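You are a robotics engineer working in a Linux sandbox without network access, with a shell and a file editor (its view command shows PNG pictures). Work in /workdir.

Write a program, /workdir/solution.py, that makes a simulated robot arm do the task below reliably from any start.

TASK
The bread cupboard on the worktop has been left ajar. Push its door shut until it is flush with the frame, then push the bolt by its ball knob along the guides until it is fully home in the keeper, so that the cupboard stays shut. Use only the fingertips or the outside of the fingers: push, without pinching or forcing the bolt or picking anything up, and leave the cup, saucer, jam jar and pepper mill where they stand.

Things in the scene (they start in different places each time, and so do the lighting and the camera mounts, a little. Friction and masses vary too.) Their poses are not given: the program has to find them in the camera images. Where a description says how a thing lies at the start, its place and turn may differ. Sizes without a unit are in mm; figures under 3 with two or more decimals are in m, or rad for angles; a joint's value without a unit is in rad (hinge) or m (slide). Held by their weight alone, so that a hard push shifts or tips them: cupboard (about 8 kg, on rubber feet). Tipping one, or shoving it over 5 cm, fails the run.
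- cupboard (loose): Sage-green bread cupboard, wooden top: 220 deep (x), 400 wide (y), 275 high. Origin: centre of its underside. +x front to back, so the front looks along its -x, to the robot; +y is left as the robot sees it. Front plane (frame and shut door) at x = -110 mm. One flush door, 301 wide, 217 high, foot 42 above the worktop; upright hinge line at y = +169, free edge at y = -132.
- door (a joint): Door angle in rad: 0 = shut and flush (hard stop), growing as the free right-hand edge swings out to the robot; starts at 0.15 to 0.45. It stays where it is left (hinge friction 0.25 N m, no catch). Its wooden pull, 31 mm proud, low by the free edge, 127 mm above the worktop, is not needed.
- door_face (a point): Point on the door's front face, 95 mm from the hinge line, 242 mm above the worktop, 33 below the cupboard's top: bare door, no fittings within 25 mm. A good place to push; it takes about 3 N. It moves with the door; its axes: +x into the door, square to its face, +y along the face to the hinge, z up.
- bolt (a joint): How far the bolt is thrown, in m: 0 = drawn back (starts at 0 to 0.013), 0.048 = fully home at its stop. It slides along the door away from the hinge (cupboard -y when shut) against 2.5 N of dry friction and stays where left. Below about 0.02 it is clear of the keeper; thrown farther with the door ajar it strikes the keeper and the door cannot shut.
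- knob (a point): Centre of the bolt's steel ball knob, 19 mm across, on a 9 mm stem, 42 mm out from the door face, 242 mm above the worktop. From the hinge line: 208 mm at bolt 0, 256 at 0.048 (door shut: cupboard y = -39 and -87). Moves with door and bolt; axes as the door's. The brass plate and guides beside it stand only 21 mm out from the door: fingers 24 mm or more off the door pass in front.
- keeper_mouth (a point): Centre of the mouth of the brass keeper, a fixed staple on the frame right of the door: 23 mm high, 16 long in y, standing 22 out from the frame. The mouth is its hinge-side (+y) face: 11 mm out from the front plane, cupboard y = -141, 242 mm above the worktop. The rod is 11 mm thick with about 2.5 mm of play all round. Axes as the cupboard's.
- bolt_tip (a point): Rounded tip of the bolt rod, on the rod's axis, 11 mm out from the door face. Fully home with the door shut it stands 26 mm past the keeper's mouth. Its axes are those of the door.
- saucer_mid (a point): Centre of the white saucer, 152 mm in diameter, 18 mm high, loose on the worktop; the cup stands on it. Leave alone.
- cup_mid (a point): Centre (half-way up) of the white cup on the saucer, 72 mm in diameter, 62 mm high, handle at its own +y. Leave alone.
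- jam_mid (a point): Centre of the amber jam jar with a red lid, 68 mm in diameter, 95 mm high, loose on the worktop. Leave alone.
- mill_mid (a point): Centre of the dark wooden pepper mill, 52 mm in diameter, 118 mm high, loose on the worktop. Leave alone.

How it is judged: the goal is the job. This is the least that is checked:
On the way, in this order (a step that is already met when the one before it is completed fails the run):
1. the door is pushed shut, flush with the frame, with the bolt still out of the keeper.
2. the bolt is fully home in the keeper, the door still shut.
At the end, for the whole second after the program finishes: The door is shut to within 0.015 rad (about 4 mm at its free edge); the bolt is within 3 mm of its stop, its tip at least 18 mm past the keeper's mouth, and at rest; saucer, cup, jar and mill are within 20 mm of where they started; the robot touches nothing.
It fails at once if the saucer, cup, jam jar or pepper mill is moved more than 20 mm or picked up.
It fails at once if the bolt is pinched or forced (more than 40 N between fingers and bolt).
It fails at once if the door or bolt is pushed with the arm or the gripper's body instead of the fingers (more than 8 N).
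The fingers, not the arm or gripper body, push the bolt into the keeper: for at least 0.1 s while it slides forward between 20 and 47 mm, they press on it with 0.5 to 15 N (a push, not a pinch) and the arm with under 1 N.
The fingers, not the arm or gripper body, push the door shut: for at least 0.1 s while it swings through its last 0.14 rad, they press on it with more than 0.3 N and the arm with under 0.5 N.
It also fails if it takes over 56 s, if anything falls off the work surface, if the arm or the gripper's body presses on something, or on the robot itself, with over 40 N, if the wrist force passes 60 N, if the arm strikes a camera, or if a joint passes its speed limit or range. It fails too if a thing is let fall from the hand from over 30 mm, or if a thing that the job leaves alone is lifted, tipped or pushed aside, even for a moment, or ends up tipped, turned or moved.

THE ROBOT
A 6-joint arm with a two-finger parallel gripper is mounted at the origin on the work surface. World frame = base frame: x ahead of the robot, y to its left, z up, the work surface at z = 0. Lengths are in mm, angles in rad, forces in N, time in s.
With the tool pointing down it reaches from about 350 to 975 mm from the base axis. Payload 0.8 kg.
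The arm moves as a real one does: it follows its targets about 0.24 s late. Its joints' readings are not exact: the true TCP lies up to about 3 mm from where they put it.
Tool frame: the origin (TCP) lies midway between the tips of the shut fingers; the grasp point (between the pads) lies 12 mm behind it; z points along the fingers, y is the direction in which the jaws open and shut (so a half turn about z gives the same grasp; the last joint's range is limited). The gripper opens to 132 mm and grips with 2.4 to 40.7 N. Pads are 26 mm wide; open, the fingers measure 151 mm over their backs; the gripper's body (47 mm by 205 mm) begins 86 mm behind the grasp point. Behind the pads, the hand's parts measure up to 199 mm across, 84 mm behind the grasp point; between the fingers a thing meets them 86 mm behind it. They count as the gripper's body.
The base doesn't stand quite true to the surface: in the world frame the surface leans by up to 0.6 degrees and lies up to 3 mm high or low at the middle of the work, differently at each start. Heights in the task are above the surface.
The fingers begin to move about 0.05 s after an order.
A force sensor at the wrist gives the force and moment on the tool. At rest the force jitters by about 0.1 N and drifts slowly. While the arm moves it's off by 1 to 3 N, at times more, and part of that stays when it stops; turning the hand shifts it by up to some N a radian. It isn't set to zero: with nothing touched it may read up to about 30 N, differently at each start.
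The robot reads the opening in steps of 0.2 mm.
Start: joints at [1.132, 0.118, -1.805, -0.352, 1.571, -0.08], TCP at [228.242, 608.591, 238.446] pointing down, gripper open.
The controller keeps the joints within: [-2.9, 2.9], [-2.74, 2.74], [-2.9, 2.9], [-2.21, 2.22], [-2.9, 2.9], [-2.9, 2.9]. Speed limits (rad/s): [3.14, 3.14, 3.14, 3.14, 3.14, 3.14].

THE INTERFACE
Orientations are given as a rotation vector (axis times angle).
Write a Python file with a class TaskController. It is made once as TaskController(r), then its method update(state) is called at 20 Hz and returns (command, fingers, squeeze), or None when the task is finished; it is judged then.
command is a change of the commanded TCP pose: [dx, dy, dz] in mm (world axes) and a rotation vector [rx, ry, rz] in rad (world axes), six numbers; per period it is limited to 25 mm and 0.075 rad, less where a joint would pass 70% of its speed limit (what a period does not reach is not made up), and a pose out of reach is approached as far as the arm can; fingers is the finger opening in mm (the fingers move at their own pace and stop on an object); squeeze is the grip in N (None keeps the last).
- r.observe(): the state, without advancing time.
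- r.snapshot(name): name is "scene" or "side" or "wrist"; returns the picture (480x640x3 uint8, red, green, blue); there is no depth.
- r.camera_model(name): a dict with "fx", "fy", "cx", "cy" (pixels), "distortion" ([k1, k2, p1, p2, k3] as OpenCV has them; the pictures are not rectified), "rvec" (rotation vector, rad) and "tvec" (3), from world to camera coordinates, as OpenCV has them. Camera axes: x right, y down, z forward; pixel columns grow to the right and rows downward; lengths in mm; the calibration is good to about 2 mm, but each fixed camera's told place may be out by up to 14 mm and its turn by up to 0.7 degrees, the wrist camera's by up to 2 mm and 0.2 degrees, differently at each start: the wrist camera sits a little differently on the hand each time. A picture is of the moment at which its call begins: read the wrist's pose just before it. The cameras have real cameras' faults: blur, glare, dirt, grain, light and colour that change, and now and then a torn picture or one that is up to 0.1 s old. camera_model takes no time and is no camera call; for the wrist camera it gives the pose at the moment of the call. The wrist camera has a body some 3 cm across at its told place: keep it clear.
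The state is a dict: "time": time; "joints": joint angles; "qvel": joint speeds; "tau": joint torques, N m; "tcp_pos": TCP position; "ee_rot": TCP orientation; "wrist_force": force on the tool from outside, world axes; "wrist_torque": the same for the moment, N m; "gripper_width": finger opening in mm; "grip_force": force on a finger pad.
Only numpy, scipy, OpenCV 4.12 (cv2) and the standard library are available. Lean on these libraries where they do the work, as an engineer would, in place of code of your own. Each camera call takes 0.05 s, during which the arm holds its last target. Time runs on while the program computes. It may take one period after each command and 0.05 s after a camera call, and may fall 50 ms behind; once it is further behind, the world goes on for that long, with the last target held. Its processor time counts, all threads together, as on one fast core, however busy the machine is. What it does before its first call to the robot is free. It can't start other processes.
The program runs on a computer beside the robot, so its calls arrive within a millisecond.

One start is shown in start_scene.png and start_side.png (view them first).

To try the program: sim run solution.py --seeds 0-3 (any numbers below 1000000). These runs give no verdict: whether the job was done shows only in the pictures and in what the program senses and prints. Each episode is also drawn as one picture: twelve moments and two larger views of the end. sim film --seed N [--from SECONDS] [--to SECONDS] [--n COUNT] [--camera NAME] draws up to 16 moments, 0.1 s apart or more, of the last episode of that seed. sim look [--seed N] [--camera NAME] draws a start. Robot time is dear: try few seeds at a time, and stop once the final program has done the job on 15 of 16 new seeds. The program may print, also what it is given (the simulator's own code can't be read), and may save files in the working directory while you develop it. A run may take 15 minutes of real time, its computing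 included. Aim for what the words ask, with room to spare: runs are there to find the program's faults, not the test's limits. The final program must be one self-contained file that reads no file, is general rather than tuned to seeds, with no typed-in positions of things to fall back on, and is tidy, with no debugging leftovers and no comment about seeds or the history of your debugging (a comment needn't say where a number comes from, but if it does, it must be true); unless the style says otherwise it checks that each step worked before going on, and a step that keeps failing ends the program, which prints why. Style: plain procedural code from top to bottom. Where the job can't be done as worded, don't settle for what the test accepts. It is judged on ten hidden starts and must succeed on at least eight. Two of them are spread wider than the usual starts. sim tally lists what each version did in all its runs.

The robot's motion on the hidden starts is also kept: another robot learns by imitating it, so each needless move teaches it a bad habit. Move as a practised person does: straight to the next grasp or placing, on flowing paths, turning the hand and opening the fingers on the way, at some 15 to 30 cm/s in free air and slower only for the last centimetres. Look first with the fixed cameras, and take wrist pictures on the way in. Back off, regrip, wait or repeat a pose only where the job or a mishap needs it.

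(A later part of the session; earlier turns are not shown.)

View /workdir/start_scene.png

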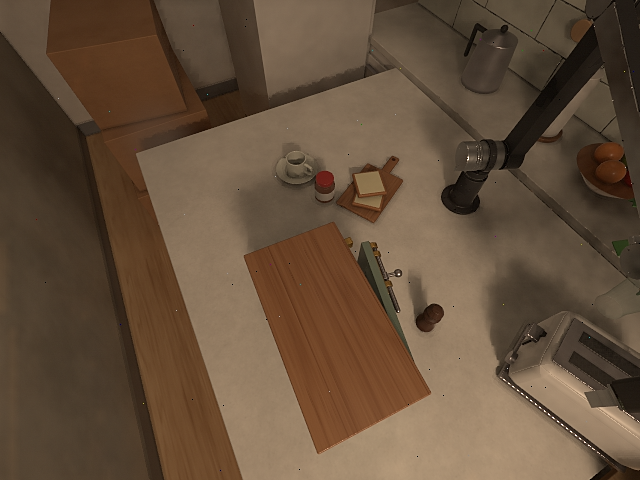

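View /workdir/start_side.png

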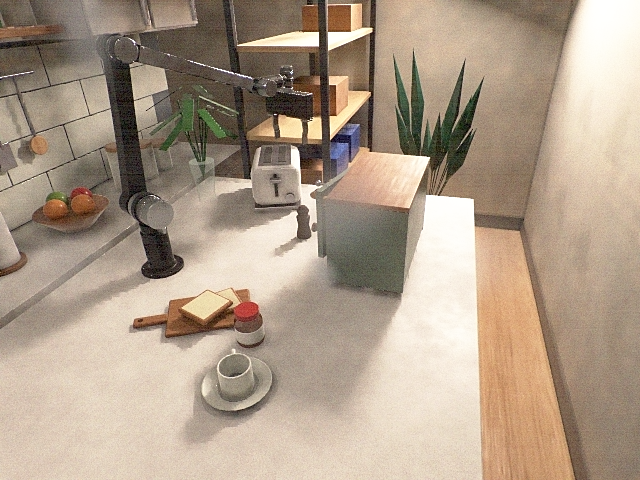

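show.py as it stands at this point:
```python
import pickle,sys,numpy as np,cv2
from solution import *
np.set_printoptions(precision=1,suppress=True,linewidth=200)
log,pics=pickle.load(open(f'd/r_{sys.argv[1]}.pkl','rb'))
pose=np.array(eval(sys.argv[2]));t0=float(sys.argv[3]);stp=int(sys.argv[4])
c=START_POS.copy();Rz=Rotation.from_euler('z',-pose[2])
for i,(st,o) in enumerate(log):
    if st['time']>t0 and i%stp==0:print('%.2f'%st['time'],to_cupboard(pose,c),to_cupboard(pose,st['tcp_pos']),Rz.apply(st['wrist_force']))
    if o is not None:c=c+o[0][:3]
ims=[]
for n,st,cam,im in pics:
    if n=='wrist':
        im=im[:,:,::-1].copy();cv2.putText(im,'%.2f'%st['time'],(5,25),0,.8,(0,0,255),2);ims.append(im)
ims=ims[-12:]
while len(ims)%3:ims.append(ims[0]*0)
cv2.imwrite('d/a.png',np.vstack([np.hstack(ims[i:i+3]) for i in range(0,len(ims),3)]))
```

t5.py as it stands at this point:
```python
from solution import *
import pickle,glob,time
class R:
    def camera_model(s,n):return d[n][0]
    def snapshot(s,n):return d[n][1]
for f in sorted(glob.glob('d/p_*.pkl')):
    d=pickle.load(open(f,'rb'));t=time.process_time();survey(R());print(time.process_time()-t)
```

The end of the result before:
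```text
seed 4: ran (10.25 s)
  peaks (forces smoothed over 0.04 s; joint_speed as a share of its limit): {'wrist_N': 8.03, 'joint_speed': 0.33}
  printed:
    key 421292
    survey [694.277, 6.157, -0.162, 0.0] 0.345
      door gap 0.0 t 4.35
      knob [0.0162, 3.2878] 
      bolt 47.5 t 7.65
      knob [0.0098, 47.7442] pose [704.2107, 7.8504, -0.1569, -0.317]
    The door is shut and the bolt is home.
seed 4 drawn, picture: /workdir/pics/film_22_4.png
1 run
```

```bash
cd /workdir; sed -i 's/<4.5:/<8:/' inj.py; cat solution.py inj.py rec.py > dev_faults.py; sim run dev_faults.py --seeds 4
```

```text
seed 4: ran (19.75 s)
  peaks (forces smoothed over 0.04 s; joint_speed as a share of its limit): {'wrist_N': 13.64, 'joint_speed': 0.33}
  printed:
    key 421292
    survey [694.277, 6.157, -0.162, 0.0] 0.345
      door gap 0.0 t 4.25
      knob [0.028, 7.0] 
      knob [0.0304, 2.2833] 
      bolt None t 5.45
      knob [0.0284, 3.6329] pose [704.2851, 7.8629, -0.1566, -0.3194]
      door gap 1.6 t 8.65
      knob [0.0076, 3.3193] 
      bolt None t 12.65
      knob [0.0087, 3.5673] pose [704.8401, 7.9954, -0.1545, -0.9668]
      knob [0.0095, 3.4966] 
      bolt 47.3 t 17.15
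      knob [0.0096, 48.326] pose [704.8134, 8.0885, -0.1543, -1.1079]
    The door is shut and the bolt is home.
seed 4 drawn, picture: /workdir/pics/film_23_4.png
1 run
```

View /workdir/pics/film_23_4.png

```bash
cd /workdir; python3 show.py 421292 "[704.8134, 8.0885, -0.1543, -1.1079]" 5.3 4
```

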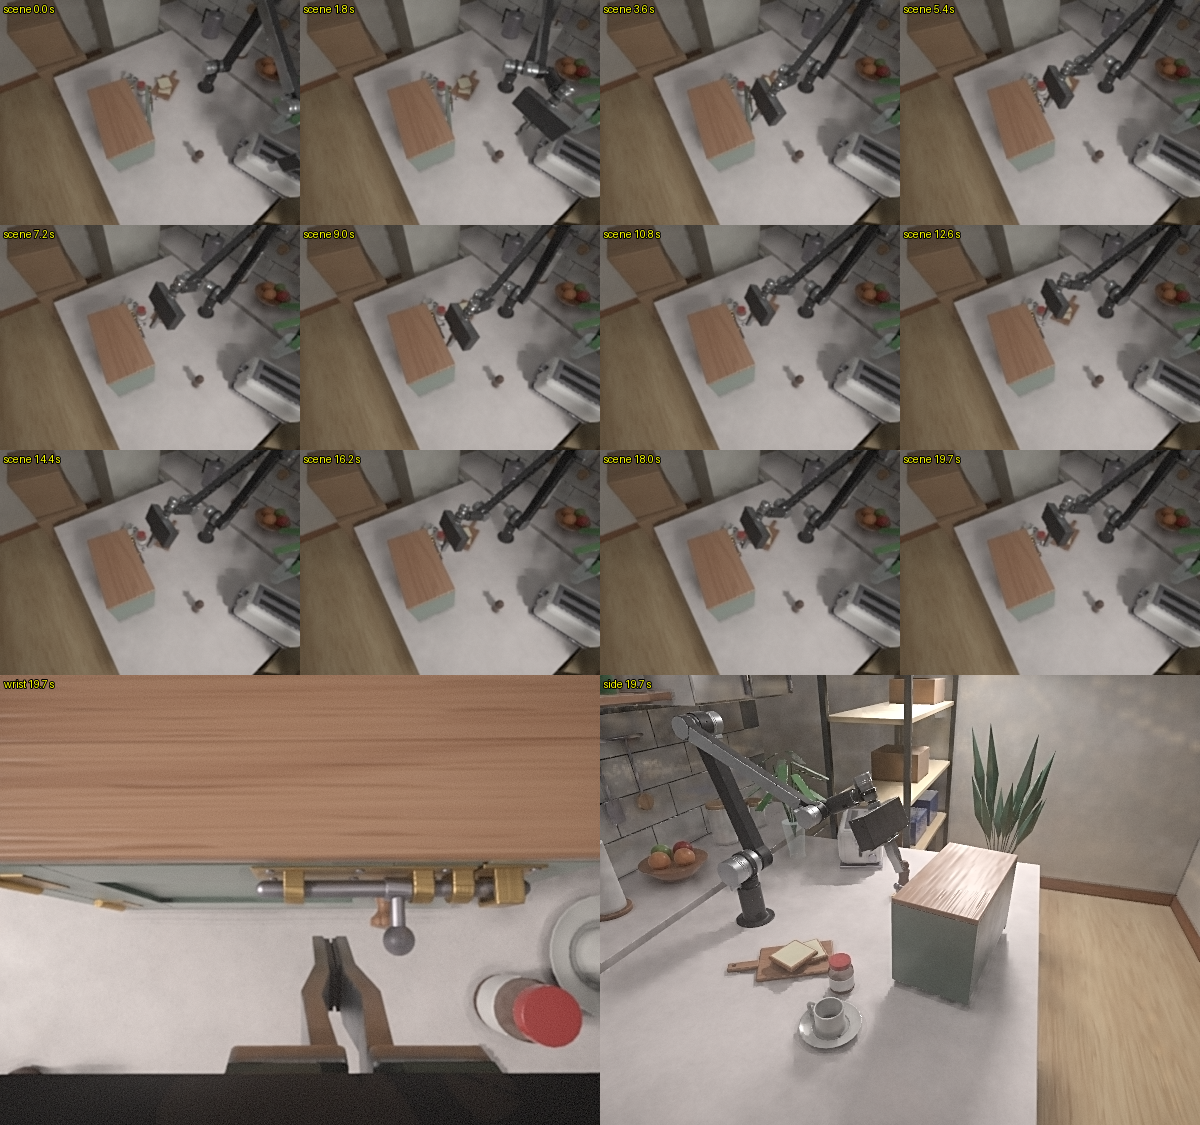

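```text
5.55 [-151.5   -9.7  230.7] [-150.8  -14.3  231. ] [-6.1  1.1 -2.6]
5.75 [-151.3    3.2  230.7] [-151.5  -11.6  230.9] [-5.8  1.2 -2.5]
5.95 [-152.1   16.3  233. ] [-154.1    1.   228.6] [-6.3  0.9 -2.7]
6.15 [-160.7   21.9  256.1] [-154.4   14.3  231.5] [-5.3  1.7 -3.3]
6.35 [-166.    22.3  270.2] [-159.6   21.4  251.3] [-6.7  1.  -2.5]
6.55 [-166.2   22.3  270.7] [-165.2   25.5  267. ] [-5.9  1.3 -2.3]
6.80 [-166.1   23.4  278.7] [-167.2   25.5  269.8] [-6.1  1.5 -2.7]
7.00 [-172.2   36.4  299.8] [-167.    24.7  278.2] [-5.9  1.3 -2.8]
7.20 [-183.6   73.   287.1] [-169.    26.5  297.4] [-6.1 -1.7 -1.9]
7.50 [-150.1   87.7  246. ] [-174.5   77.9  279.4] [-7.1  0.9 -3.1]
7.80 [-132.3   84.9  237.8] [-147.2   86.6  246.9] [-5.6  1.2 -2.8]
8.05 [-124.4   83.2  237.6] [-132.9   85.6  239.8] [-6.   1.4 -2.5]
8.25 [-123.    84.1  237.5] [-125.9   83.7  238.3] [-6.   1.6 -2.2]
8.45 [-121.6   83.7  237.5] [-123.9   83.7  238. ] [-9.3  0.5 -1.1]
8.65 [-120.2   83.6  237.5] [-122.6   83.8  237.9] [-14.5  -1.    1.7]
8.85 [-133.3   83.6  237.5] [-122.4   83.8  237.8] [-18.1  -1.6   3.4]
9.05 [-161.5   83.3  237.5] [-127.2   81.4  242. ] [-6.1  1.1 -1.6]
9.25 [-181.6   67.4  235.8] [-155.2   81.6  239. ] [-5.6  2.  -3. ]
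9.45 [-180.5   37.6  233.1] [-175.6   69.9  238.1] [-5.9  0.9 -2.3]
9.65 [-178.9    7.7  231.1] [-179.9   42.4  233.4] [-6.1  0.8 -2.2]
9.85 [-178.4  -12.2  230.5] [-178.8   12.4  231.5] [-6.3  0.7 -2.4]
10.10 [-178.   -21.4  230.4] [-177.   -19.1  230.9] [-6.2 -0.  -2.8]
10.30 [-177.6  -28.3  230.3] [-178.3  -18.2  230.5] [-6.3  1.6 -2.6]
10.50 [-177.3  -35.3  230.3] [-178.   -25.   230.4] [-6.5  1.2 -2.7]
10.70 [-176.9  -42.3  230.3] [-177.4  -33.5  230.3] [-6.   1.4 -2.6]
10.90 [-176.6  -49.3  230.3] [-176.9  -41.4  230.4] [-6.6  1.6 -2.4]
11.10 [-176.2  -56.3  230.3] [-176.5  -48.6  230.4] [-6.3  1.7 -2.6]
11.30 [-175.9  -63.3  230.3] [-176.1  -55.6  230.5] [-6.4  1.5 -2.5]
11.50 [-175.7  -67.9  230.3] [-175.7  -62.3  230.6] [-5.7  1.5 -2.8]
11.70 [-175.6  -71.9  230.3] [-175.6  -67.2  230.6] [-6.1  1.6 -2.8]
11.90 [-175.6  -75.9  230.3] [-175.6  -71.4  230.4] [-6.2  1.2 -2.4]
12.10 [-175.6  -79.9  230.3] [-175.6  -75.9  230.4] [-6.1  1.3 -2.5]
12.30 [-175.6  -83.9  230.3] [-175.7  -80.8  230.3] [-6.2  1.3 -2.6]
12.50 [-175.6  -87.9  230.3] [-175.7  -83.9  230.3] [-6.2  1.4 -2.4]
12.70 [-175.6  -88.6  230.3] [-175.6  -87.7  230.3] [-6.3  1.5 -2.2]
12.90 [-175.6  -76.1  230.3] [-175.6  -89.5  230.3] [-6.1  1.4 -2.4]
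13.10 [-175.7  -63.1  230.4] [-176.2  -78.6  230.3] [-6.1  1.7 -2.6]
13.30 [-182.9  -54.7  249.6] [-178.2  -65.4  229.4] [-5.9  1.7 -2.1]
13.50 [-189.7  -53.8  267.8] [-184.2  -54.2  242.6] [-6.6  1.2 -2.5]
13.70 [-190.6  -53.7  270.3] [-189.8  -48.1  261.1] [-6.7  2.6 -2.6]
14.00 [-187.6  -46.2  270.2] [-191.1  -50.7  268.8] [-6.1  1.5 -2.3]
14.20 [-177.9  -22.3  270. ] [-187.3  -50.7  271.7] [-6.4  0.9 -2.2]
14.40 [-166.6    5.4  269.4] [-178.4  -26.9  270.8] [-5.5  0.6 -2.6]
14.60 [-156.1   21.4  254.1] [-167.8    3.8  269.6] [-6.5  0.5 -2.2]
14.80 [-152.8    2.3  233.1] [-158.    18.8  255.8] [-6.1  0.8 -2.8]
15.00 [-152.3  -13.7  229.9] [-151.2    6.9  241.8] [-6.1  1.2 -2.9]
15.20 [-151.9  -20.8  229.9] [-150.5  -12.8  233.4] [-5.8  1.2 -2.4]
15.40 [-151.6  -27.8  229.9] [-150.9  -22.1  229.6] [-5.8  0.9 -2.5]
15.60 [-151.2  -34.7  229.9] [-151.7  -24.   228.1] [-5.3  2.2 -2.7]
15.80 [-150.9  -41.7  229.9] [-152.5  -24.3  228.6] [-5.9  5.1 -3. ]
16.00 [-150.5  -48.7  229.9] [-152.2  -36.1  228.5] [-9.   3.9 -2.3]
16.20 [-150.2  -55.7  229.9] [-151.4  -46.8  228.7] [-9.4  4.3 -3.1]
16.40 [-149.8  -62.7  229.9] [-150.7  -55.3  229. ] [-9.   4.3 -2.8]
16.60 [-149.6  -67.5  229.9] [-150.1  -62.2  229.3] [-8.6  3.7 -3.4]
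16.80 [-149.6  -71.5  229.9] [-149.8  -67.2  229.5] [-8.8  4.  -3.3]
17.00 [-149.6  -75.5  229.9] [-149.9  -67.3  229.6] [-9.6  6.1 -3.2]
17.20 [-149.6  -76.9  229.9] [-149.9  -67.2  229.7] [-9.7  7.6 -3.1]
17.40 [-149.6  -64.5  229.9] [-149.9  -67.2  229.8] [-9.2  7.9 -3.1]
17.60 [-149.6  -51.4  230. ] [-150.4  -67.4  229.9] [-4.8  4.1 -5.2]
17.80 [-156.8  -43.   249.2] [-150.8  -63.6  231.4] [-6.   1.  -1.8]
18.00 [-163.7  -42.1  267.4] [-155.9  -50.7  245.2] [-5.8  1.6 -2.7]
18.20 [-164.6  -42.1  269.9] [-162.2  -41.2  263.4] [-6.   1.3 -2.5]
```

```bash
cd /workdir; sed -n '1,/^def follow/p' solution.py; grep -n print solution.py; sim run solution.py --seeds 100-107 | tee d/f1.txt
```

```text
"""Push the bread cupboard's door shut, then push its bolt home.

The scene camera finds the cupboard's wooden top and the door's angle; wrist pictures taken
on the way in refine the cupboard's pose. The shut fingers, tilted towards the door, push
the door along its arc and then the knob along the door, each until the stop is felt.

Lengths are in mm. A cupboard pose is (x, y, yaw, height of the worktop) in the world.
Paths are laid out in the cupboard's frame, so that they follow the latest pose.
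"""
from types import SimpleNamespace

import cv2
import numpy as np
from scipy.interpolate import BPoly
from scipy.optimize import least_squares
from scipy.spatial.transform import Rotation

cv2.setNumThreads(1)

# The cupboard
HALF_DEPTH, HALF_WIDTH, TOP_Z, TOP_THICKNESS = 110.0, 200.0, 275.0, 10.0
HINGE_Y, DOOR_TOP_Z = 169.0, 259.0
PUSH_ALONG, BOLT_Z = 86.0, 242.0  # the door is pushed between the hinge and the rod's tail
KNOB_ALONG, KNOB_OUT, KNOB_RADIUS, THROW = 208.0, 42.0, 9.5, 48.0

# The robot
PERIOD = 0.05
START_POS = np.array([228.242, 608.591, 238.446])
START_ROT = Rotation.from_euler("xz", [np.pi, 1.212])
TILT = 0.42                     # fingers lean towards the door, so only their tips meet it
TIP_LEAD, TIP_RISE = 11.0, 5.0  # leading edge of the tilted fingertips, from the TCP
FINGER_BACK = 9.5               # outside of a shut finger, from the TCP
SLIDE_OUT, SLIDE_Z = 38.0, 230.0  # TCP with the knob on the flat of the finger's back

# Speeds (mm/s, mm/s^2) and forces (N)
CRUISE, TRANSFER, RELEASE, PUSH, EASE, CREEP = 240.0, 150.0, 65.0, 35.0, 20.0, 7.0
ACCELERATION = 450.0
DOOR_STOP_FORCE, BOLT_STOP_RISE, JAM_FORCE = 7.5, 3.0, 14.0

# Checks
TOLERANCE = 6.0   # how far from its expected place a stop may be felt
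FLUSH = 0.018     # largest door angle in a picture that counts as shut, noise included
TRIES = 3


class Failure(Exception):
    """A step that cannot be completed."""


# ---------------------------------------------------------------- geometry

def to_world(pose, points):
    return np.asarray(points) @ Rotation.from_euler("z", pose[2]).as_matrix().T + pose[[0, 1, 3]]


def to_cupboard(pose, points):
    return (np.asarray(points) - pose[[0, 1, 3]]) @ Rotation.from_euler("z", pose[2]).as_matrix()


def on_door(angle, along, out, z):
    """Cupboard coordinates of the point `along` from the hinge and `out` from the door's face."""
    s, c = np.sin(angle), np.cos(angle)
    x, y = -HALF_DEPTH - along * s - out * c, HINGE_Y - along * c + out * s
    return np.stack(np.broadcast_arrays(x, y, z), axis=-1)


def curve(*control_points):
    """Points along a Bezier curve."""
    return BPoly(np.array(control_points, float)[:, None], [0, 1])(np.linspace(0, 1, 150))


# ---------------------------------------------------------------- vision

def intrinsics(camera):
    return np.array([[camera["fx"], 0, camera["cx"]], [0, camera["fy"], camera["cy"]], [0, 0, 1]])


def sample(image, camera, points):
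    """Values of a float image at a grid of world points; NaN where they are out of view."""
    local = points.reshape(-1, 3) @ cv2.Rodrigues(camera["rvec"])[0].T + camera["tvec"]
    pixels = cv2.projectPoints(local, np.zeros(3), np.zeros(3), intrinsics(camera),
                               camera["distortion"])[0][:, 0]
    pixels[np.hypot(local[:, 0], local[:, 1]) > 1.3 * local[:, 2]] = -10
    grid = pixels.reshape(*points.shape[:2], 2).astype(np.float32)
    return cv2.remap(image, grid, None, cv2.INTER_LINEAR, borderValue=(np.nan,) * 4)


def camera_place(camera):
    return -cv2.Rodrigues(camera["rvec"])[0].T @ camera["tvec"]


def at_height(origin, points, z):
    """Where the sight lines from origin through points cross the height z."""
    sight = points - origin
    return origin + sight * ((z - origin[..., 2]) / sight[..., 2])[..., None]


def redness(picture):
    """High on the lit wood, near zero on the worktop and in the dark, low on the green paint."""
    smooth = cv2.GaussianBlur(cv2.medianBlur(picture, 3).astype(np.float32), (0, 0), 0.8)
    smooth += 0.6 * cv2.mean(picture)[0] + 1
    return np.log(smooth[..., 0] / smooth[..., 1])


def search_top(camera, red):
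    """Rough pose: the rectangle of the top's size that is reddest against its surroundings."""
    step, half, rim = 6.0, 43, 24.0
    x, y = np.meshgrid(np.arange(150, 1200, step), np.arange(-700, 700, step))
    plan = np.nan_to_num(sample(red, camera, np.dstack([x, y, np.full_like(x, TOP_Z)])))
    u, v = np.meshgrid(*[np.arange(-half, half + 1) * step] * 2)
    found = []
    for yaw in np.arange(-0.8, 0.81, 0.05):
        s, c = np.sin(yaw), np.cos(yaw)
        beyond = np.maximum(abs(u * c + v * s) - HALF_DEPTH, abs(v * c - u * s) - HALF_WIDTH)
        inside, around = abs(beyond + rim / 2) < rim / 2, abs(beyond - rim / 2) < rim / 2
        template = (inside / inside.sum() - around / around.sum()).astype(np.float32)
        _, score, _, (i, j) = cv2.minMaxLoc(cv2.matchTemplate(plan, template, cv2.TM_CCORR))
        found.append((score, x[0, i + half], y[j + half, 0], yaw, 0.0))
    return np.array(max(found)[1:])


def top_edges(camera, red, pose, reach):
    """Sightings of the top's outline within `reach` of where the pose puts it.

    Each row holds the camera's place, a world point on the sight line, and the edge's
    outward normal in the cupboard's frame.
    """
    normals = np.repeat([[-1.0, 0, 0], [1, 0, 0], [0, 1, 0], [0, -1, 0]], [32, 32, 22, 22], axis=0)
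    along = np.r_[np.tile(np.linspace(-185, 185, 32), 2), np.tile(np.linspace(-95, 95, 22), 2)]
    outline = normals * [HALF_DEPTH, HALF_WIDTH, 0] + abs(normals[:, [1, 0, 2]]) * along[:, None]
    offsets = np.linspace(-reach, reach, 81)
    points = to_world(pose, outline[:, None] + offsets[:, None] * normals[:, None] + [0, 0, TOP_Z])
    profiles = sample(red, camera, points)
    wood, other = profiles[:, :8].mean(axis=1), np.percentile(profiles, 10, axis=1)
    first = (profiles < (wood + other)[:, None] / 2).argmax(axis=1)
    rows = np.flatnonzero((wood - other > 0.06) & (first > 8))
    seen = (points[rows, first[rows] - 1] + points[rows, first[rows]]) / 2
    return np.c_[np.tile(camera_place(camera), (len(rows), 1)), seen, normals[rows]]


def edge_errors(pose, edges):
    """How far outside the top's silhouette each sighting lies."""
    origin, seen, normals = to_cupboard(pose, edges[:, :3]), to_cupboard(pose, edges[:, 3:6]), edges[:, 6:]
    upper, lower = [(at_height(origin, seen, z) * normals).sum(axis=1)
                    for z in (TOP_Z, TOP_Z - TOP_THICKNESS)]
    return np.minimum(upper, lower) - abs(normals) @ [HALF_DEPTH, HALF_WIDTH, 0]


def fit_pose(edges, start, prior, spread):
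    """The pose that fits the sightings best, stray ones aside, given a prior pose and its spread."""
    def residuals(pose):
        errors = edge_errors(pose, edges)
        return np.r_[errors / (1 + errors ** 2) ** 0.25, (pose - prior) / spread]
    return least_squares(residuals, start, x_scale=[1, 1, 0.005, 1], ftol=1e-4, max_nfev=20).x


def find_knob(camera, picture, pose, bolt):
    """(Door angle, bolt travel) from the knob's round outline near `bolt`; None if it is not clear."""
    step, origin = 0.5, to_cupboard(pose, camera_place(camera))
    centre = on_door(0.0, KNOB_ALONG + bolt, KNOB_OUT + 3, BOLT_Z)
    sight = (centre - origin) / np.linalg.norm(centre - origin)
    across = np.cross(sight, [1, 0, 0]) / np.hypot(sight[1], sight[2])
    u, v = np.meshgrid(np.arange(-42, 42, step), np.arange(-22, 22, step))
    points = centre + u[..., None] * across + v[..., None] * np.cross(sight, across)
    grey = np.log(cv2.GaussianBlur(picture.mean(axis=2, dtype=np.float32), (0, 0), 1.2) + 10)
    slope_v, slope_u = np.gradient(sample(grey, camera, to_world(pose, points)))
    # Squaring the complex slope makes light-on-dark and dark-on-light edges count alike.
    slope = np.nan_to_num(slope_u + 1j * slope_v)
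    direction = slope ** 2 / (abs(slope) ** 2 + 0.01 ** 2)
    half = int(KNOB_RADIUS / step) + 2
    offset = (np.arange(-half, half + 1) + 1j * np.arange(-half, half + 1)[:, None]) * step
    ring = abs(abs(offset) - KNOB_RADIUS) < 0.75
    template = ring * np.exp(2j * np.angle(offset)) / ring.sum()
    scores = cv2.matchTemplate(*[np.dstack([z.real, z.imag]).astype(np.float32) for z in (direction, template)],
                               cv2.TM_CCORR)
    _, score, _, (i, j) = cv2.minMaxLoc(scores)
    x, y, _ = at_height(origin, points[j + half, i + half], BOLT_Z)
    if score < 0.35:
        return None
    return (-HALF_DEPTH - KNOB_OUT - x) / (HINGE_Y - y), HINGE_Y - y - KNOB_ALONG


def door_angle(camera, red, pose):
    """The angle at which the door's green upper edge stands out most, and its contrast."""
    angles, along = np.arange(0.05, 0.65, 0.005), np.linspace(150, 290, 20)

    def strip(outs):
        return np.mean([sample(red, camera, to_world(pose, on_door(angles[:, None], along, out, DOOR_TOP_Z)))
                        for out in outs], axis=0)
    contrast = np.nan_to_num(np.median(strip([4, 9]) - strip([-4, -9]), axis=1))
    return angles[contrast.argmax()], contrast.max()


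def survey(r):
    """The cupboard's pose and the door's angle, from the scene camera."""
    for _ in range(2 * TRIES):
        camera, red = r.camera_model("scene"), redness(r.snapshot("scene"))
        pose = search_top(camera, red)
        edges = top_edges(camera, red, pose, 20.0)
        pose = fit_pose(edges, pose, pose, [20, 20, 0.1, 5])
        angle, contrast = door_angle(camera, red, pose)
        if np.sum(abs(edge_errors(pose, edges)) < 2.5) >= 70 and contrast > 0.03:
            # The top's apparent height is mostly the camera's error: the worktop is near z = 0.
            return np.r_[pose[:3], 0.0], angle
    raise Failure("the cupboard and its door were not found in the scene picture")


def look(job):
    """Take a wrist picture and refit the cupboard's pose to all wrist sightings so far."""
    camera, picture = job.r.camera_model("wrist"), job.r.snapshot("wrist")
    edges = top_edges(camera, redness(picture), job.pose, 20.0 if well_located(job) else 32.0)
    if len(edges) >= 12:
        job.edges = np.vstack([job.edges, edges])
        job.pose = fit_pose(job.edges, job.pose, job.rough_pose, [10, 10, 0.004, 0.7])
    return camera, picture


def well_located(job):
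    """Whether enough wrist sightings of the top's front and hinge-side edges agree with the pose."""
    agree = job.edges[abs(edge_errors(job.pose, job.edges)) < 2.0]
    return np.sum(agree[:, 6] < 0) >= 30 and np.sum(agree[:, 7] > 0) >= 8


def looks_ajar(job):
    """Whether a new wrist picture shows the drawn-back knob standing too far out."""
    knob = find_knob(*look(job), job.pose, 7.0)
    return knob is not None and knob[0] > FLUSH


# ---------------------------------------------------------------- motion

def hand_rotation(pose):
    return Rotation.from_euler("xyz", [np.pi, -TILT, pose[2]])


def fingertips(job):
    """The measured TCP in the cupboard's frame."""
    return to_cupboard(job.pose, job.r.observe()["tcp_pos"])


def command(job, position, rotation):
    """One period's command towards a world pose, fingers shut."""
    move, turn = position - job.position, (rotation * job.rotation.inv()).as_rotvec()
    move *= 24.5 / max(np.linalg.norm(move), 24.5)
    turn *= 0.07 / max(np.linalg.norm(turn), 0.07)
    job.position, job.rotation = job.position + move, Rotation.from_rotvec(turn) * job.rotation
    return np.r_[move, turn], 0.0, 10.0


def follow(job, legs):
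393:            print("The door is shut and the bolt is home.")
407:            print("Stopped:", reason)
seed 100: ran (10.75 s)
  peaks (forces smoothed over 0.04 s; joint_speed as a share of its limit): {'wrist_N': 11.0, 'joint_speed': 0.26}
  printed:
    The door is shut and the bolt is home.
seed 101: ran (10.4 s)
  peaks (forces smoothed over 0.04 s; joint_speed as a share of its limit): {'wrist_N': 13.17, 'joint_speed': 0.32}
  printed:
    The door is shut and the bolt is home.
seed 102: ran (10.35 s)
  peaks (forces smoothed over 0.04 s; joint_speed as a share of its limit): {'wrist_N': 11.23, 'joint_speed': 0.36}
  printed:
    The door is shut and the bolt is home.
seed 103: ran (10.85 s)
  peaks (forces smoothed over 0.04 s; joint_speed as a share of its limit): {'wrist_N': 13.72, 'joint_speed': 0.23}
  printed:
    The door is shut and the bolt is home.
seed 104: ran (10.3 s)
  peaks (forces smoothed over 0.04 s; joint_speed as a share of its limit): {'wrist_N': 12.16, 'joint_speed': 0.24}
  printed:
    The door is shut and the bolt is home.
seed 105: ran (10.5 s)
  peaks (forces smoothed over 0.04 s; joint_speed as a share of its limit): {'wrist_N': 12.03, 'joint_speed': 0.23}
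  printed:
    The door is shut and the bolt is home.
seed 106: ran (11.0 s)
  peaks (forces smoothed over 0.04 s; joint_speed as a share of its limit): {'wrist_N': 12.48, 'joint_speed': 0.22}
  printed:
    The door is shut and the bolt is home.
seed 107: ran (10.0 s)
  peaks (forces smoothed over 0.04 s; joint_speed as a share of its limit): {'wrist_N': 13.11, 'joint_speed': 0.22}
  printed:
    The door is shut and the bolt is home.
seed 100 drawn, picture: /workdir/pics/film_31_100.png
seed 101 drawn, picture: /workdir/pics/film_31_101.png
seed 102 drawn, picture: /workdir/pics/film_31_102.png
seed 103 drawn, picture: /workdir/pics/film_31_103.png
seed 104 drawn, picture: /workdir/pics/film_31_104.png
seed 105 drawn, picture: /workdir/pics/film_31_105.png
seed 106 drawn, picture: /workdir/pics/film_31_106.png
seed 107 drawn, picture: /workdir/pics/film_31_107.png
8 run
```

```bash
cd /workdir; cat > t8.py <<'E'
from solution import *
import pickle,glob
rng=np.random.default_rng(0)
def mods(im):
    f=im.astype(np.float32)
    yield 'raw',im
    yield 'bright',np.clip(f*1.6,0,255).astype(np.uint8)
    yield 'dark',np.clip(f*.4+rng.normal(0,4,f.shape),0,255).astype(np.uint8)
    yield 'warm',np.clip(f*[1.25,1,.8],0,255).astype(np.uint8)
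    yield 'haze',np.clip(f*.6+90,0,255).astype(np.uint8)
for fn in sorted(glob.glob('d/r_*.pkl')):
    log,pics=pickle.load(open(fn,'rb'));_,_,cam,im=pics[0];out=[]
    for name,m in list(mods(im))+[('crop',None)]:
        if m is None:
            c=cv2.projectPoints(to_world(p0,[[0,140,275.]]),cam['rvec'],cam['tvec'],intrinsics(cam),cam['distortion'])[0].ravel();m=im[:int(c[1])]
        red=redness(m);p=search_top(cam,red);E=top_edges(cam,red,p,20.);p=fit_pose(E,p,p,[20,20,.1,5]);a,c=door_angle(cam,red,p)
        if name=='raw':p0=p
        out.append('%s n%d c%.2f d%.0f'%(name,np.sum(abs(edge_errors(p,E))<2.5),c,np.linalg.norm((p-p0)[:2])))
    print(fn[4:10],' | '.join(out))
    W=[x for x in pics[:-2] if x[0]=='wrist'];out=[]
    for k in range(5):
        class R:
            def camera_model(s,n):return cur[2]
            def snapshot(s,n):return list(mods(cur[3]))[k][1]
        rp=np.r_[p0[:3],0];job=SimpleNamespace(r=R(),rough_pose=rp,pose=rp,edges=np.empty((0,9)));first=None
        for i,cur in enumerate(W[:6]):
            look(job)
            if first is None and well_located(job):first=i
        if k==0:q=job.pose
        ag=job.edges[abs(edge_errors(job.pose,job.edges))<2]
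        out.append('at%s f%d l%d d%.1f'%(first,np.sum(ag[:,6]<0),np.sum(ag[:,7]>0),np.linalg.norm((job.pose-q)[:2])))
    print('   wrist',' | '.join(out))
E
python3 t8.py
```

```text
421292 raw n107 c0.13 d0 | bright n107 c0.13 d0 | dark n103 c0.12 d1 | warm n107 c0.11 d0 | haze n105 c0.05 d0 | crop n75 c0.14 d3
   wrist at4 f51 l19 d0.0 | at5 f49 l19 d1.0 | at5 f49 l19 d0.1 | at4 f62 l19 d0.9 | at4 f55 l19 d1.1
449426 raw n106 c0.09 d0 | bright n106 c0.09 d0 | dark n105 c0.11 d0 | warm n106 c0.05 d0 | haze n106 c0.04 d0 | crop n71 c0.09 d0
   wrist at4 f70 l26 d0.0 | at3 f69 l27 d0.3 | at4 f62 l25 d0.3 | at3 f79 l26 d0.5 | at3 f73 l26 d1.4
453611 raw n107 c0.12 d0 | bright n102 c0.12 d0 | dark n104 c0.13 d0 | warm n106 c0.10 d0 | haze n106 c0.06 d0 | crop n75 c0.12 d4
   wrist at4 f44 l15 d0.0 | atNone f0 l0 d11.7 | at4 f50 l17 d0.3 | at4 f53 l14 d0.2 | at4 f63 l17 d1.1
456325 raw n102 c0.12 d0 | bright n10 c0.02 d3 | dark n101 c0.13 d0 | warm n102 c0.11 d0 | haze n101 c0.06 d0 | crop n69 c0.13 d2
   wrist at3 f71 l33 d0.0 | at3 f72 l32 d0.6 | at3 f75 l30 d0.3 | at3 f78 l28 d0.9 | at3 f77 l33 d0.7
459697 raw n106 c0.11 d0 | bright n106 c0.11 d0 | dark n107 c0.13 d0 | warm n106 c0.10 d0 | haze n106 c0.05 d0 | crop n71 c0.11 d1
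   wrist at4 f64 l22 d0.0 | at4 f61 l22 d0.4 | at3 f69 l21 d0.1 | at3 f70 l21 d0.5 | at3 f72 l21 d1.0
464897 raw n105 c0.12 d0 | bright n105 c0.12 d0 | dark n92 c0.12 d1 | warm n106 c0.09 d0 | haze n69 c0.04 d0 | crop n73 c0.12 d3
   wrist at3 f67 l30 d0.0 | at3 f67 l29 d0.4 | at3 f65 l28 d0.5 | at3 f80 l30 d0.6 | at3 f64 l30 d0.5
468892 raw n105 c0.12 d0 | bright n76 c0.09 d4 | dark n107 c0.11 d0 | warm n106 c0.10 d0 | haze n104 c0.06 d0 | crop n72 c0.12 d3
   wrist at4 f62 l23 d0.0 | at4 f59 l23 d0.6 | at3 f59 l23 d0.3 | at3 f69 l23 d0.7 | at3 f66 l23 d1.3
474788 raw n106 c0.12 d0 | bright n103 c0.12 d2 | dark n102 c0.15 d0 | warm n106 c0.10 d0 | haze n106 c0.05 d0 | crop n71 c0.12 d1
   wrist at3 f71 l30 d0.0 | at3 f71 l30 d0.2 | at3 f71 l28 d0.1 | at3 f78 l29 d1.0 | at3 f71 l29 d0.7
499908 raw n104 c0.12 d0 | bright n104 c0.12 d0 | dark n93 c0.13 d0 | warm n108 c0.10 d0 | haze n103 c0.05 d0 | crop n71 c0.12 d0
   wrist at2 f101 l33 d0.0 | at2 f97 l32 d0.1 | at2 f90 l31 d0.3 | at2 f96 l33 d0.6 | at2 f96 l33 d0.7
```

```bash
cd /workdir; python3 - <<'E'
s=open('solution.py').read()
s=s.replace("return np.log(smooth[..., 0] / smooth[..., 1])","return np.log(smooth[..., 0] / (0.6 * smooth[..., 1] + 0.4 * smooth[..., 2]))")
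s=s.replace(">= 70 and contrast > 0.03",">= 55 and contrast > 0.02")
open('solution.py','w').write(s)
E
python3 t8.py; python3 t5.py >/dev/null; cat > t9.py <<'E'
from solution import *
import pickle,glob
class R:
    def camera_model(s,n):return d[n][0]
    def snapshot(s,n):return d[n][1]
for f in sorted(glob.glob('d/p_*.pkl')):
    d=pickle.load(open(f,'rb'));p,a=survey(R());print(p.round(3).tolist(),round(a,3))
E
python3 t9.py
```

```text
421292 raw n105 c0.12 d0 | bright n105 c0.12 d0 | dark n105 c0.11 d0 | warm n107 c0.09 d0 | haze n105 c0.05 d0 | crop n74 c0.12 d2
   wrist at4 f57 l19 d0.0 | at4 f56 l19 d0.5 | at4 f50 l19 d0.1 | at4 f64 l19 d1.0 | at4 f61 l19 d1.3
449426 raw n106 c0.08 d0 | bright n106 c0.08 d0 | dark n106 c0.09 d0 | warm n106 c0.04 d0 | haze n106 c0.03 d0 | crop n71 c0.09 d0
   wrist at3 f73 l26 d0.0 | at3 f73 l25 d0.2 | at3 f70 l25 d0.3 | at2 f84 l26 d0.3 | at3 f77 l25 d1.3
453611 raw n105 c0.13 d0 | bright n102 c0.14 d0 | dark n104 c0.14 d0 | warm n105 c0.11 d0 | haze n105 c0.06 d0 | crop n72 c0.14 d4
   wrist at4 f53 l15 d0.0 | atNone f29 l11 d3.2 | at4 f53 l16 d0.4 | at4 f57 l14 d0.3 | at4 f67 l16 d1.2
456325 raw n101 c0.12 d0 | bright n86 c0.07 d3 | dark n100 c0.13 d0 | warm n101 c0.11 d0 | haze n101 c0.06 d0 | crop n69 c0.12 d2
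   wrist at3 f74 l33 d0.0 | at3 f74 l33 d0.3 | at3 f75 l32 d0.2 | at3 f80 l28 d0.7 | at3 f76 l33 d0.5
459697 raw n106 c0.11 d0 | bright n106 c0.11 d0 | dark n106 c0.13 d0 | warm n107 c0.09 d0 | haze n106 c0.05 d0 | crop n71 c0.10 d1
   wrist at3 f66 l22 d0.0 | at3 f64 l23 d0.4 | at3 f69 l21 d0.1 | at3 f73 l21 d0.3 | at3 f72 l21 d0.9
464897 raw n105 c0.13 d0 | bright n105 c0.13 d0 | dark n100 c0.14 d0 | warm n106 c0.09 d0 | haze n104 c0.04 d0 | crop n74 c0.14 d3
   wrist at3 f76 l30 d0.0 | at3 f76 l30 d0.4 | at3 f70 l29 d0.3 | at3 f80 l29 d0.7 | at3 f73 l30 d0.7
468892 raw n106 c0.14 d0 | bright n98 c0.13 d2 | dark n106 c0.14 d0 | warm n106 c0.10 d0 | haze n106 c0.07 d0 | crop n72 c0.14 d3
   wrist at3 f66 l23 d0.0 | at4 f66 l23 d0.4 | at3 f65 l23 d0.2 | at3 f69 l23 d0.3 | at3 f69 l23 d1.0
474788 raw n106 c0.10 d0 | bright n102 c0.11 d1 | dark n104 c0.13 d0 | warm n106 c0.08 d0 | haze n106 c0.05 d0 | crop n71 c0.11 d0
   wrist at3 f72 l30 d0.0 | at3 f72 l30 d0.1 | at3 f74 l27 d0.3 | at3 f71 l25 d1.1 | at3 f77 l29 d1.1
499908 raw n105 c0.11 d0 | bright n105 c0.11 d0 | dark n102 c0.12 d0 | warm n107 c0.08 d0 | haze n105 c0.04 d0 | crop n72 c0.11 d0
   wrist at2 f95 l33 d0.0 | at2 f92 l32 d0.2 | at2 f94 l33 d0.4 | at2 f94 l32 d0.5 | at2 f93 l32 d0.9
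[694.344, 5.989, -0.162, 0.0] 0.345
[675.148, 116.092, 0.12, 0.0] 0.375
[681.609, -61.986, -0.197, 0.0] 0.395
[656.028, 163.951, 0.207, 0.0] 0.4
[642.651, 18.16, -0.114, 0.0] 0.24
[687.236, 89.893, -0.162, 0.0] 0.325
[683.17, 142.501, 0.086, 0.0] 0.255
[612.06, 111.967, -0.078, 0.0] 0.165
```

```bash
cd /workdir; sim run solution.py --seeds 200-215 > d/f2.txt; grep -v -e drawn -e 'printed:' d/f2.txt | sed 's/(forces.*limit)//' | paste - - - ; cat > m.py <<'E'
import re,cv2,numpy as np
fs=re.findall(r'seed (\d+) drawn, picture: (\S+)',open('d/f2.txt').read());print(len(fs))
A=[];B=[]
for s,f in fs:
    im=cv2.imread(f);a=cv2.resize(im[825:985,220:560],None,fx=1.45,fy=1.45,interpolation=cv2.INTER_CUBIC);cv2.putText(a,s,(5,25),0,.8,(0,0,255),2);A.append(a)
    b=np.hstack([im[:225,:300],im[450:675,900:]]);b=np.hstack([b[30:200,60:260],b[30:200,360:560]]);B.append(b)
for n,X in(('a',A),('b',B)):
    while len(X)%4:X.append(X[0]*0)
    cv2.imwrite(f'd/{n}.png',np.vstack([np.hstack(X[i:i+4]) for i in range(0,len(X),4)]))
E
python3 m.py; sim tally
```

View /workdir/d/a.png

View /workdir/d/b.png

```text
seed 200: ran (9.7 s)	  peaks : {'wrist_N': 10.56, 'joint_speed': 0.32}	    The door is shut and the bolt is home.
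seed 201: ran (10.75 s)	  peaks : {'wrist_N': 11.19, 'joint_speed': 0.27}	    The door is shut and the bolt is home.
seed 202: ran (11.0 s)	  peaks : {'wrist_N': 14.12, 'joint_speed': 0.24}	    The door is shut and the bolt is home.
seed 203: ran (10.45 s)	  peaks : {'wrist_N': 11.53, 'joint_speed': 0.26}	    The door is shut and the bolt is home.
seed 204: ran (10.65 s)	  peaks : {'wrist_N': 14.13, 'joint_speed': 0.22}	    The door is shut and the bolt is home.
seed 205: ran (10.1 s)	  peaks : {'wrist_N': 12.54, 'joint_speed': 0.25}	    The door is shut and the bolt is home.
seed 206: ran (10.2 s)	  peaks : {'wrist_N': 11.73, 'joint_speed': 0.24}	    The door is shut and the bolt is home.
seed 207: ran (9.85 s)	  peaks : {'wrist_N': 12.71, 'joint_speed': 0.28}	    The door is shut and the bolt is home.
seed 208: ran (10.05 s)	  peaks : {'wrist_N': 11.23, 'joint_speed': 0.24}	    The door is shut and the bolt is home.
seed 209: ran (10.6 s)	  peaks : {'wrist_N': 12.64, 'joint_speed': 0.27}	    The door is shut and the bolt is home.
seed 210: ran (10.25 s)	  peaks : {'wrist_N': 10.33, 'joint_speed': 0.32}	    The door is shut and the bolt is home.
seed 211: ran (9.95 s)	  peaks : {'wrist_N': 9.5, 'joint_speed': 0.31}	    The door is shut and the bolt is home.
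seed 212: ran (10.25 s)	  peaks : {'wrist_N': 13.2, 'joint_speed': 0.22}	    The door is shut and the bolt is home.
seed 213: ran (10.55 s)	  peaks : {'wrist_N': 11.13, 'joint_speed': 0.3}	    The door is shut and the bolt is home.
seed 214: ran (10.45 s)	  peaks : {'wrist_N': 11.14, 'joint_speed': 0.33}	    The door is shut and the bolt is home.
seed 215: ran (10.15 s)	  peaks : {'wrist_N': 13.97, 'joint_speed': 0.26}	    The door is shut and the bolt is home.
16 run		
16
version 1, probe.py: 8 runs, on seeds 0-7; peak wrist force 3 N, highest fall 0 mm, largest shift of a thing to be left alone 0 mm
version 2, dev.py: 1 runs, on seeds 1; peak wrist force 30 N, highest fall 0 mm, largest shift of a thing to be left alone 0 mm
version 3, dev.py: 2 runs, on seeds 0-1; peak wrist force 13 N, highest fall 0 mm, largest shift of a thing to be left alone 0 mm
version 4, dev.py: 4 runs, on seeds 0-3; peak wrist force 12 N, highest fall 0 mm, largest shift of a thing to be left alone 0 mm
version 5, dev.py: 6 runs, on seeds 3-8; peak wrist force 13 N, highest fall 0 mm, largest shift of a thing to be left alone 0 mm
version 6, dev_faults.py: 1 runs, on seeds 4; peak wrist force 8 N, highest fall 0 mm, largest shift of a thing to be left alone 0 mm
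version 7, dev_faults.py: 1 runs, on seeds 4; peak wrist force 14 N, highest fall 0 mm, largest shift of a thing to be left alone 0 mm
version 8, solution.py: 8 runs, on seeds 100-107; peak wrist force 14 N, highest fall 0 mm, largest shift of a thing to be left alone 0 mm
version 9, solution.py as it stands: 16 runs, on seeds 200-215; peak wrist force 14 N, highest fall 0 mm, largest shift of a thing to be left alone 0 mm
```

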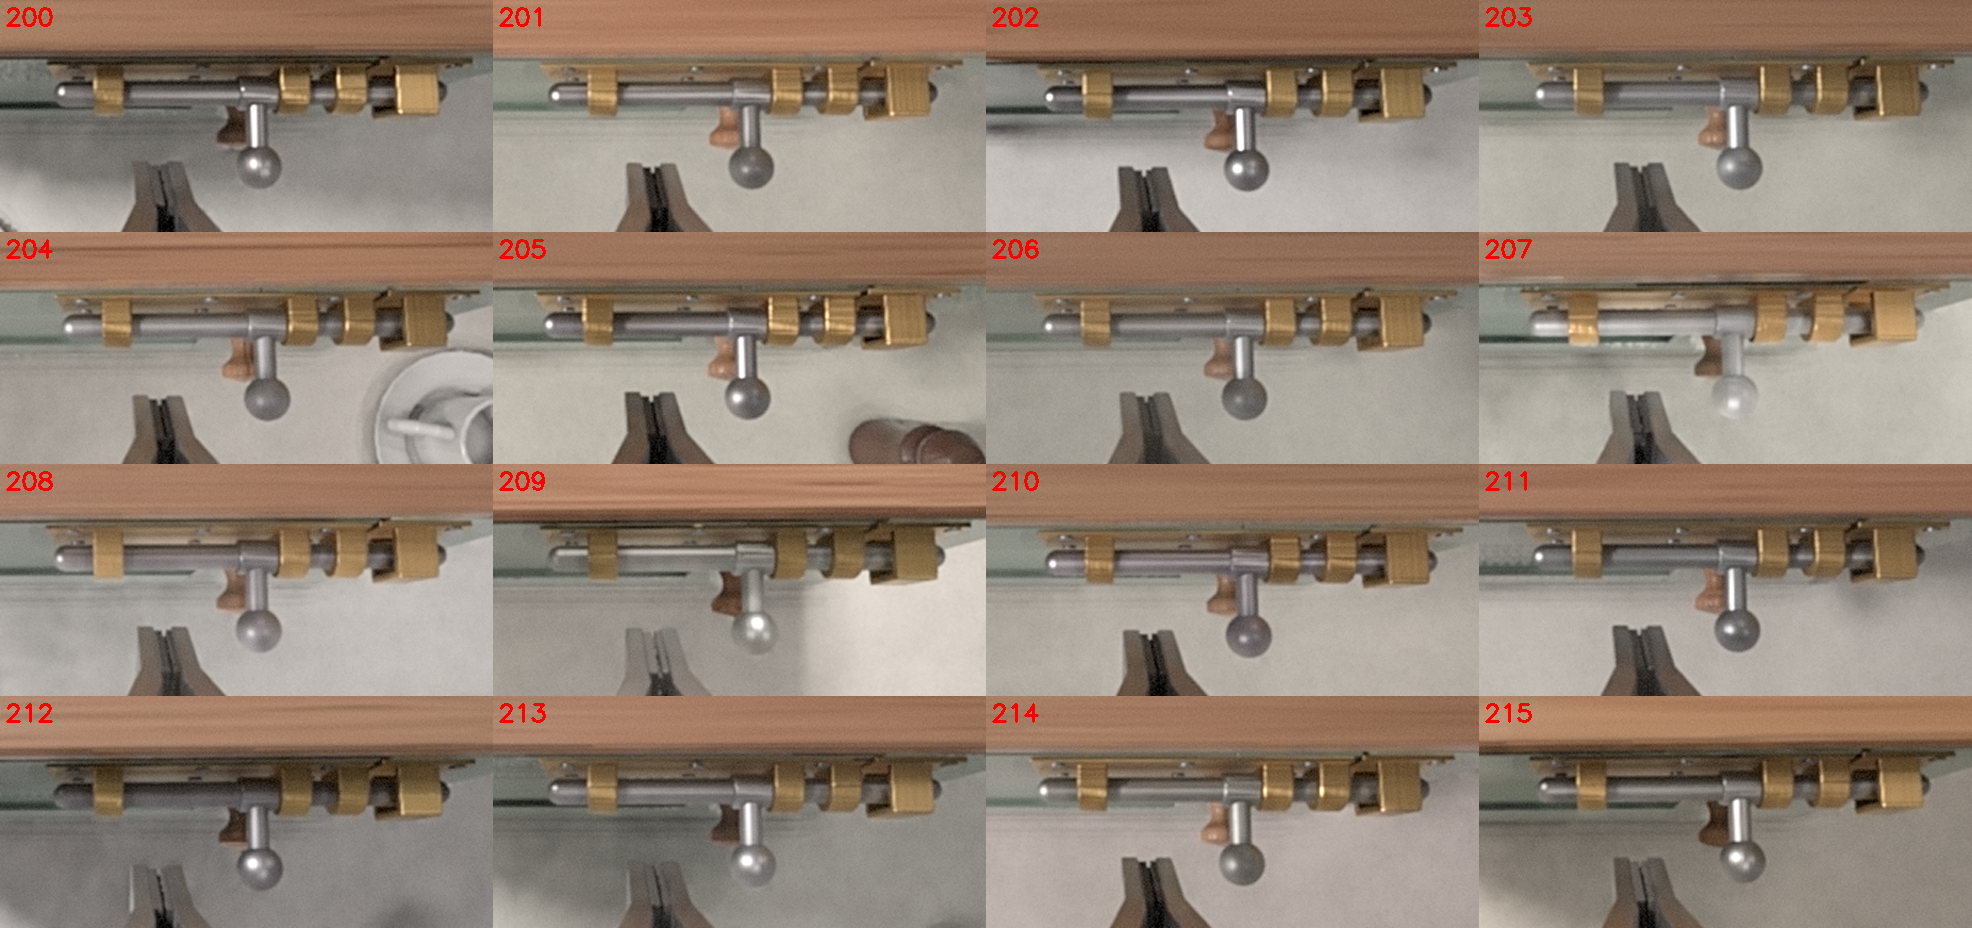

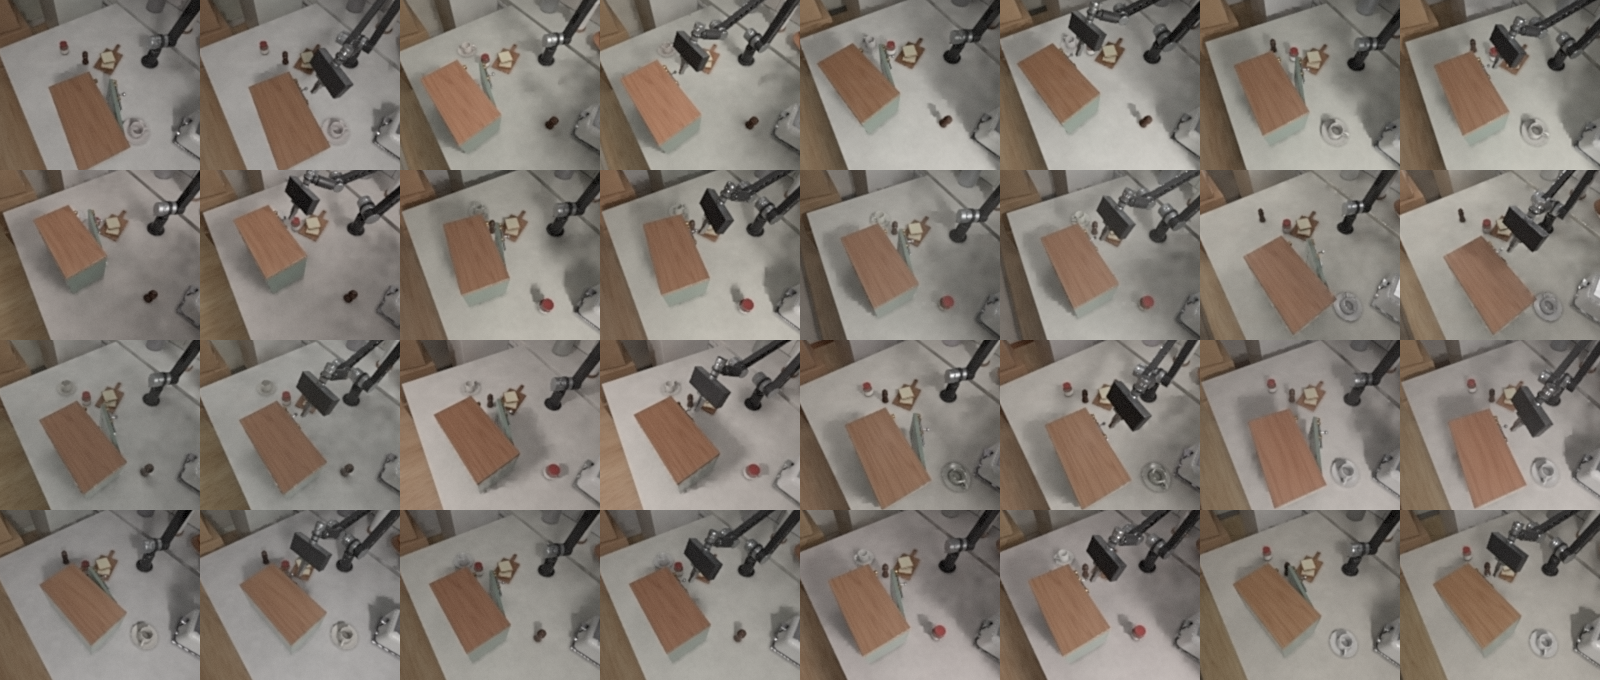

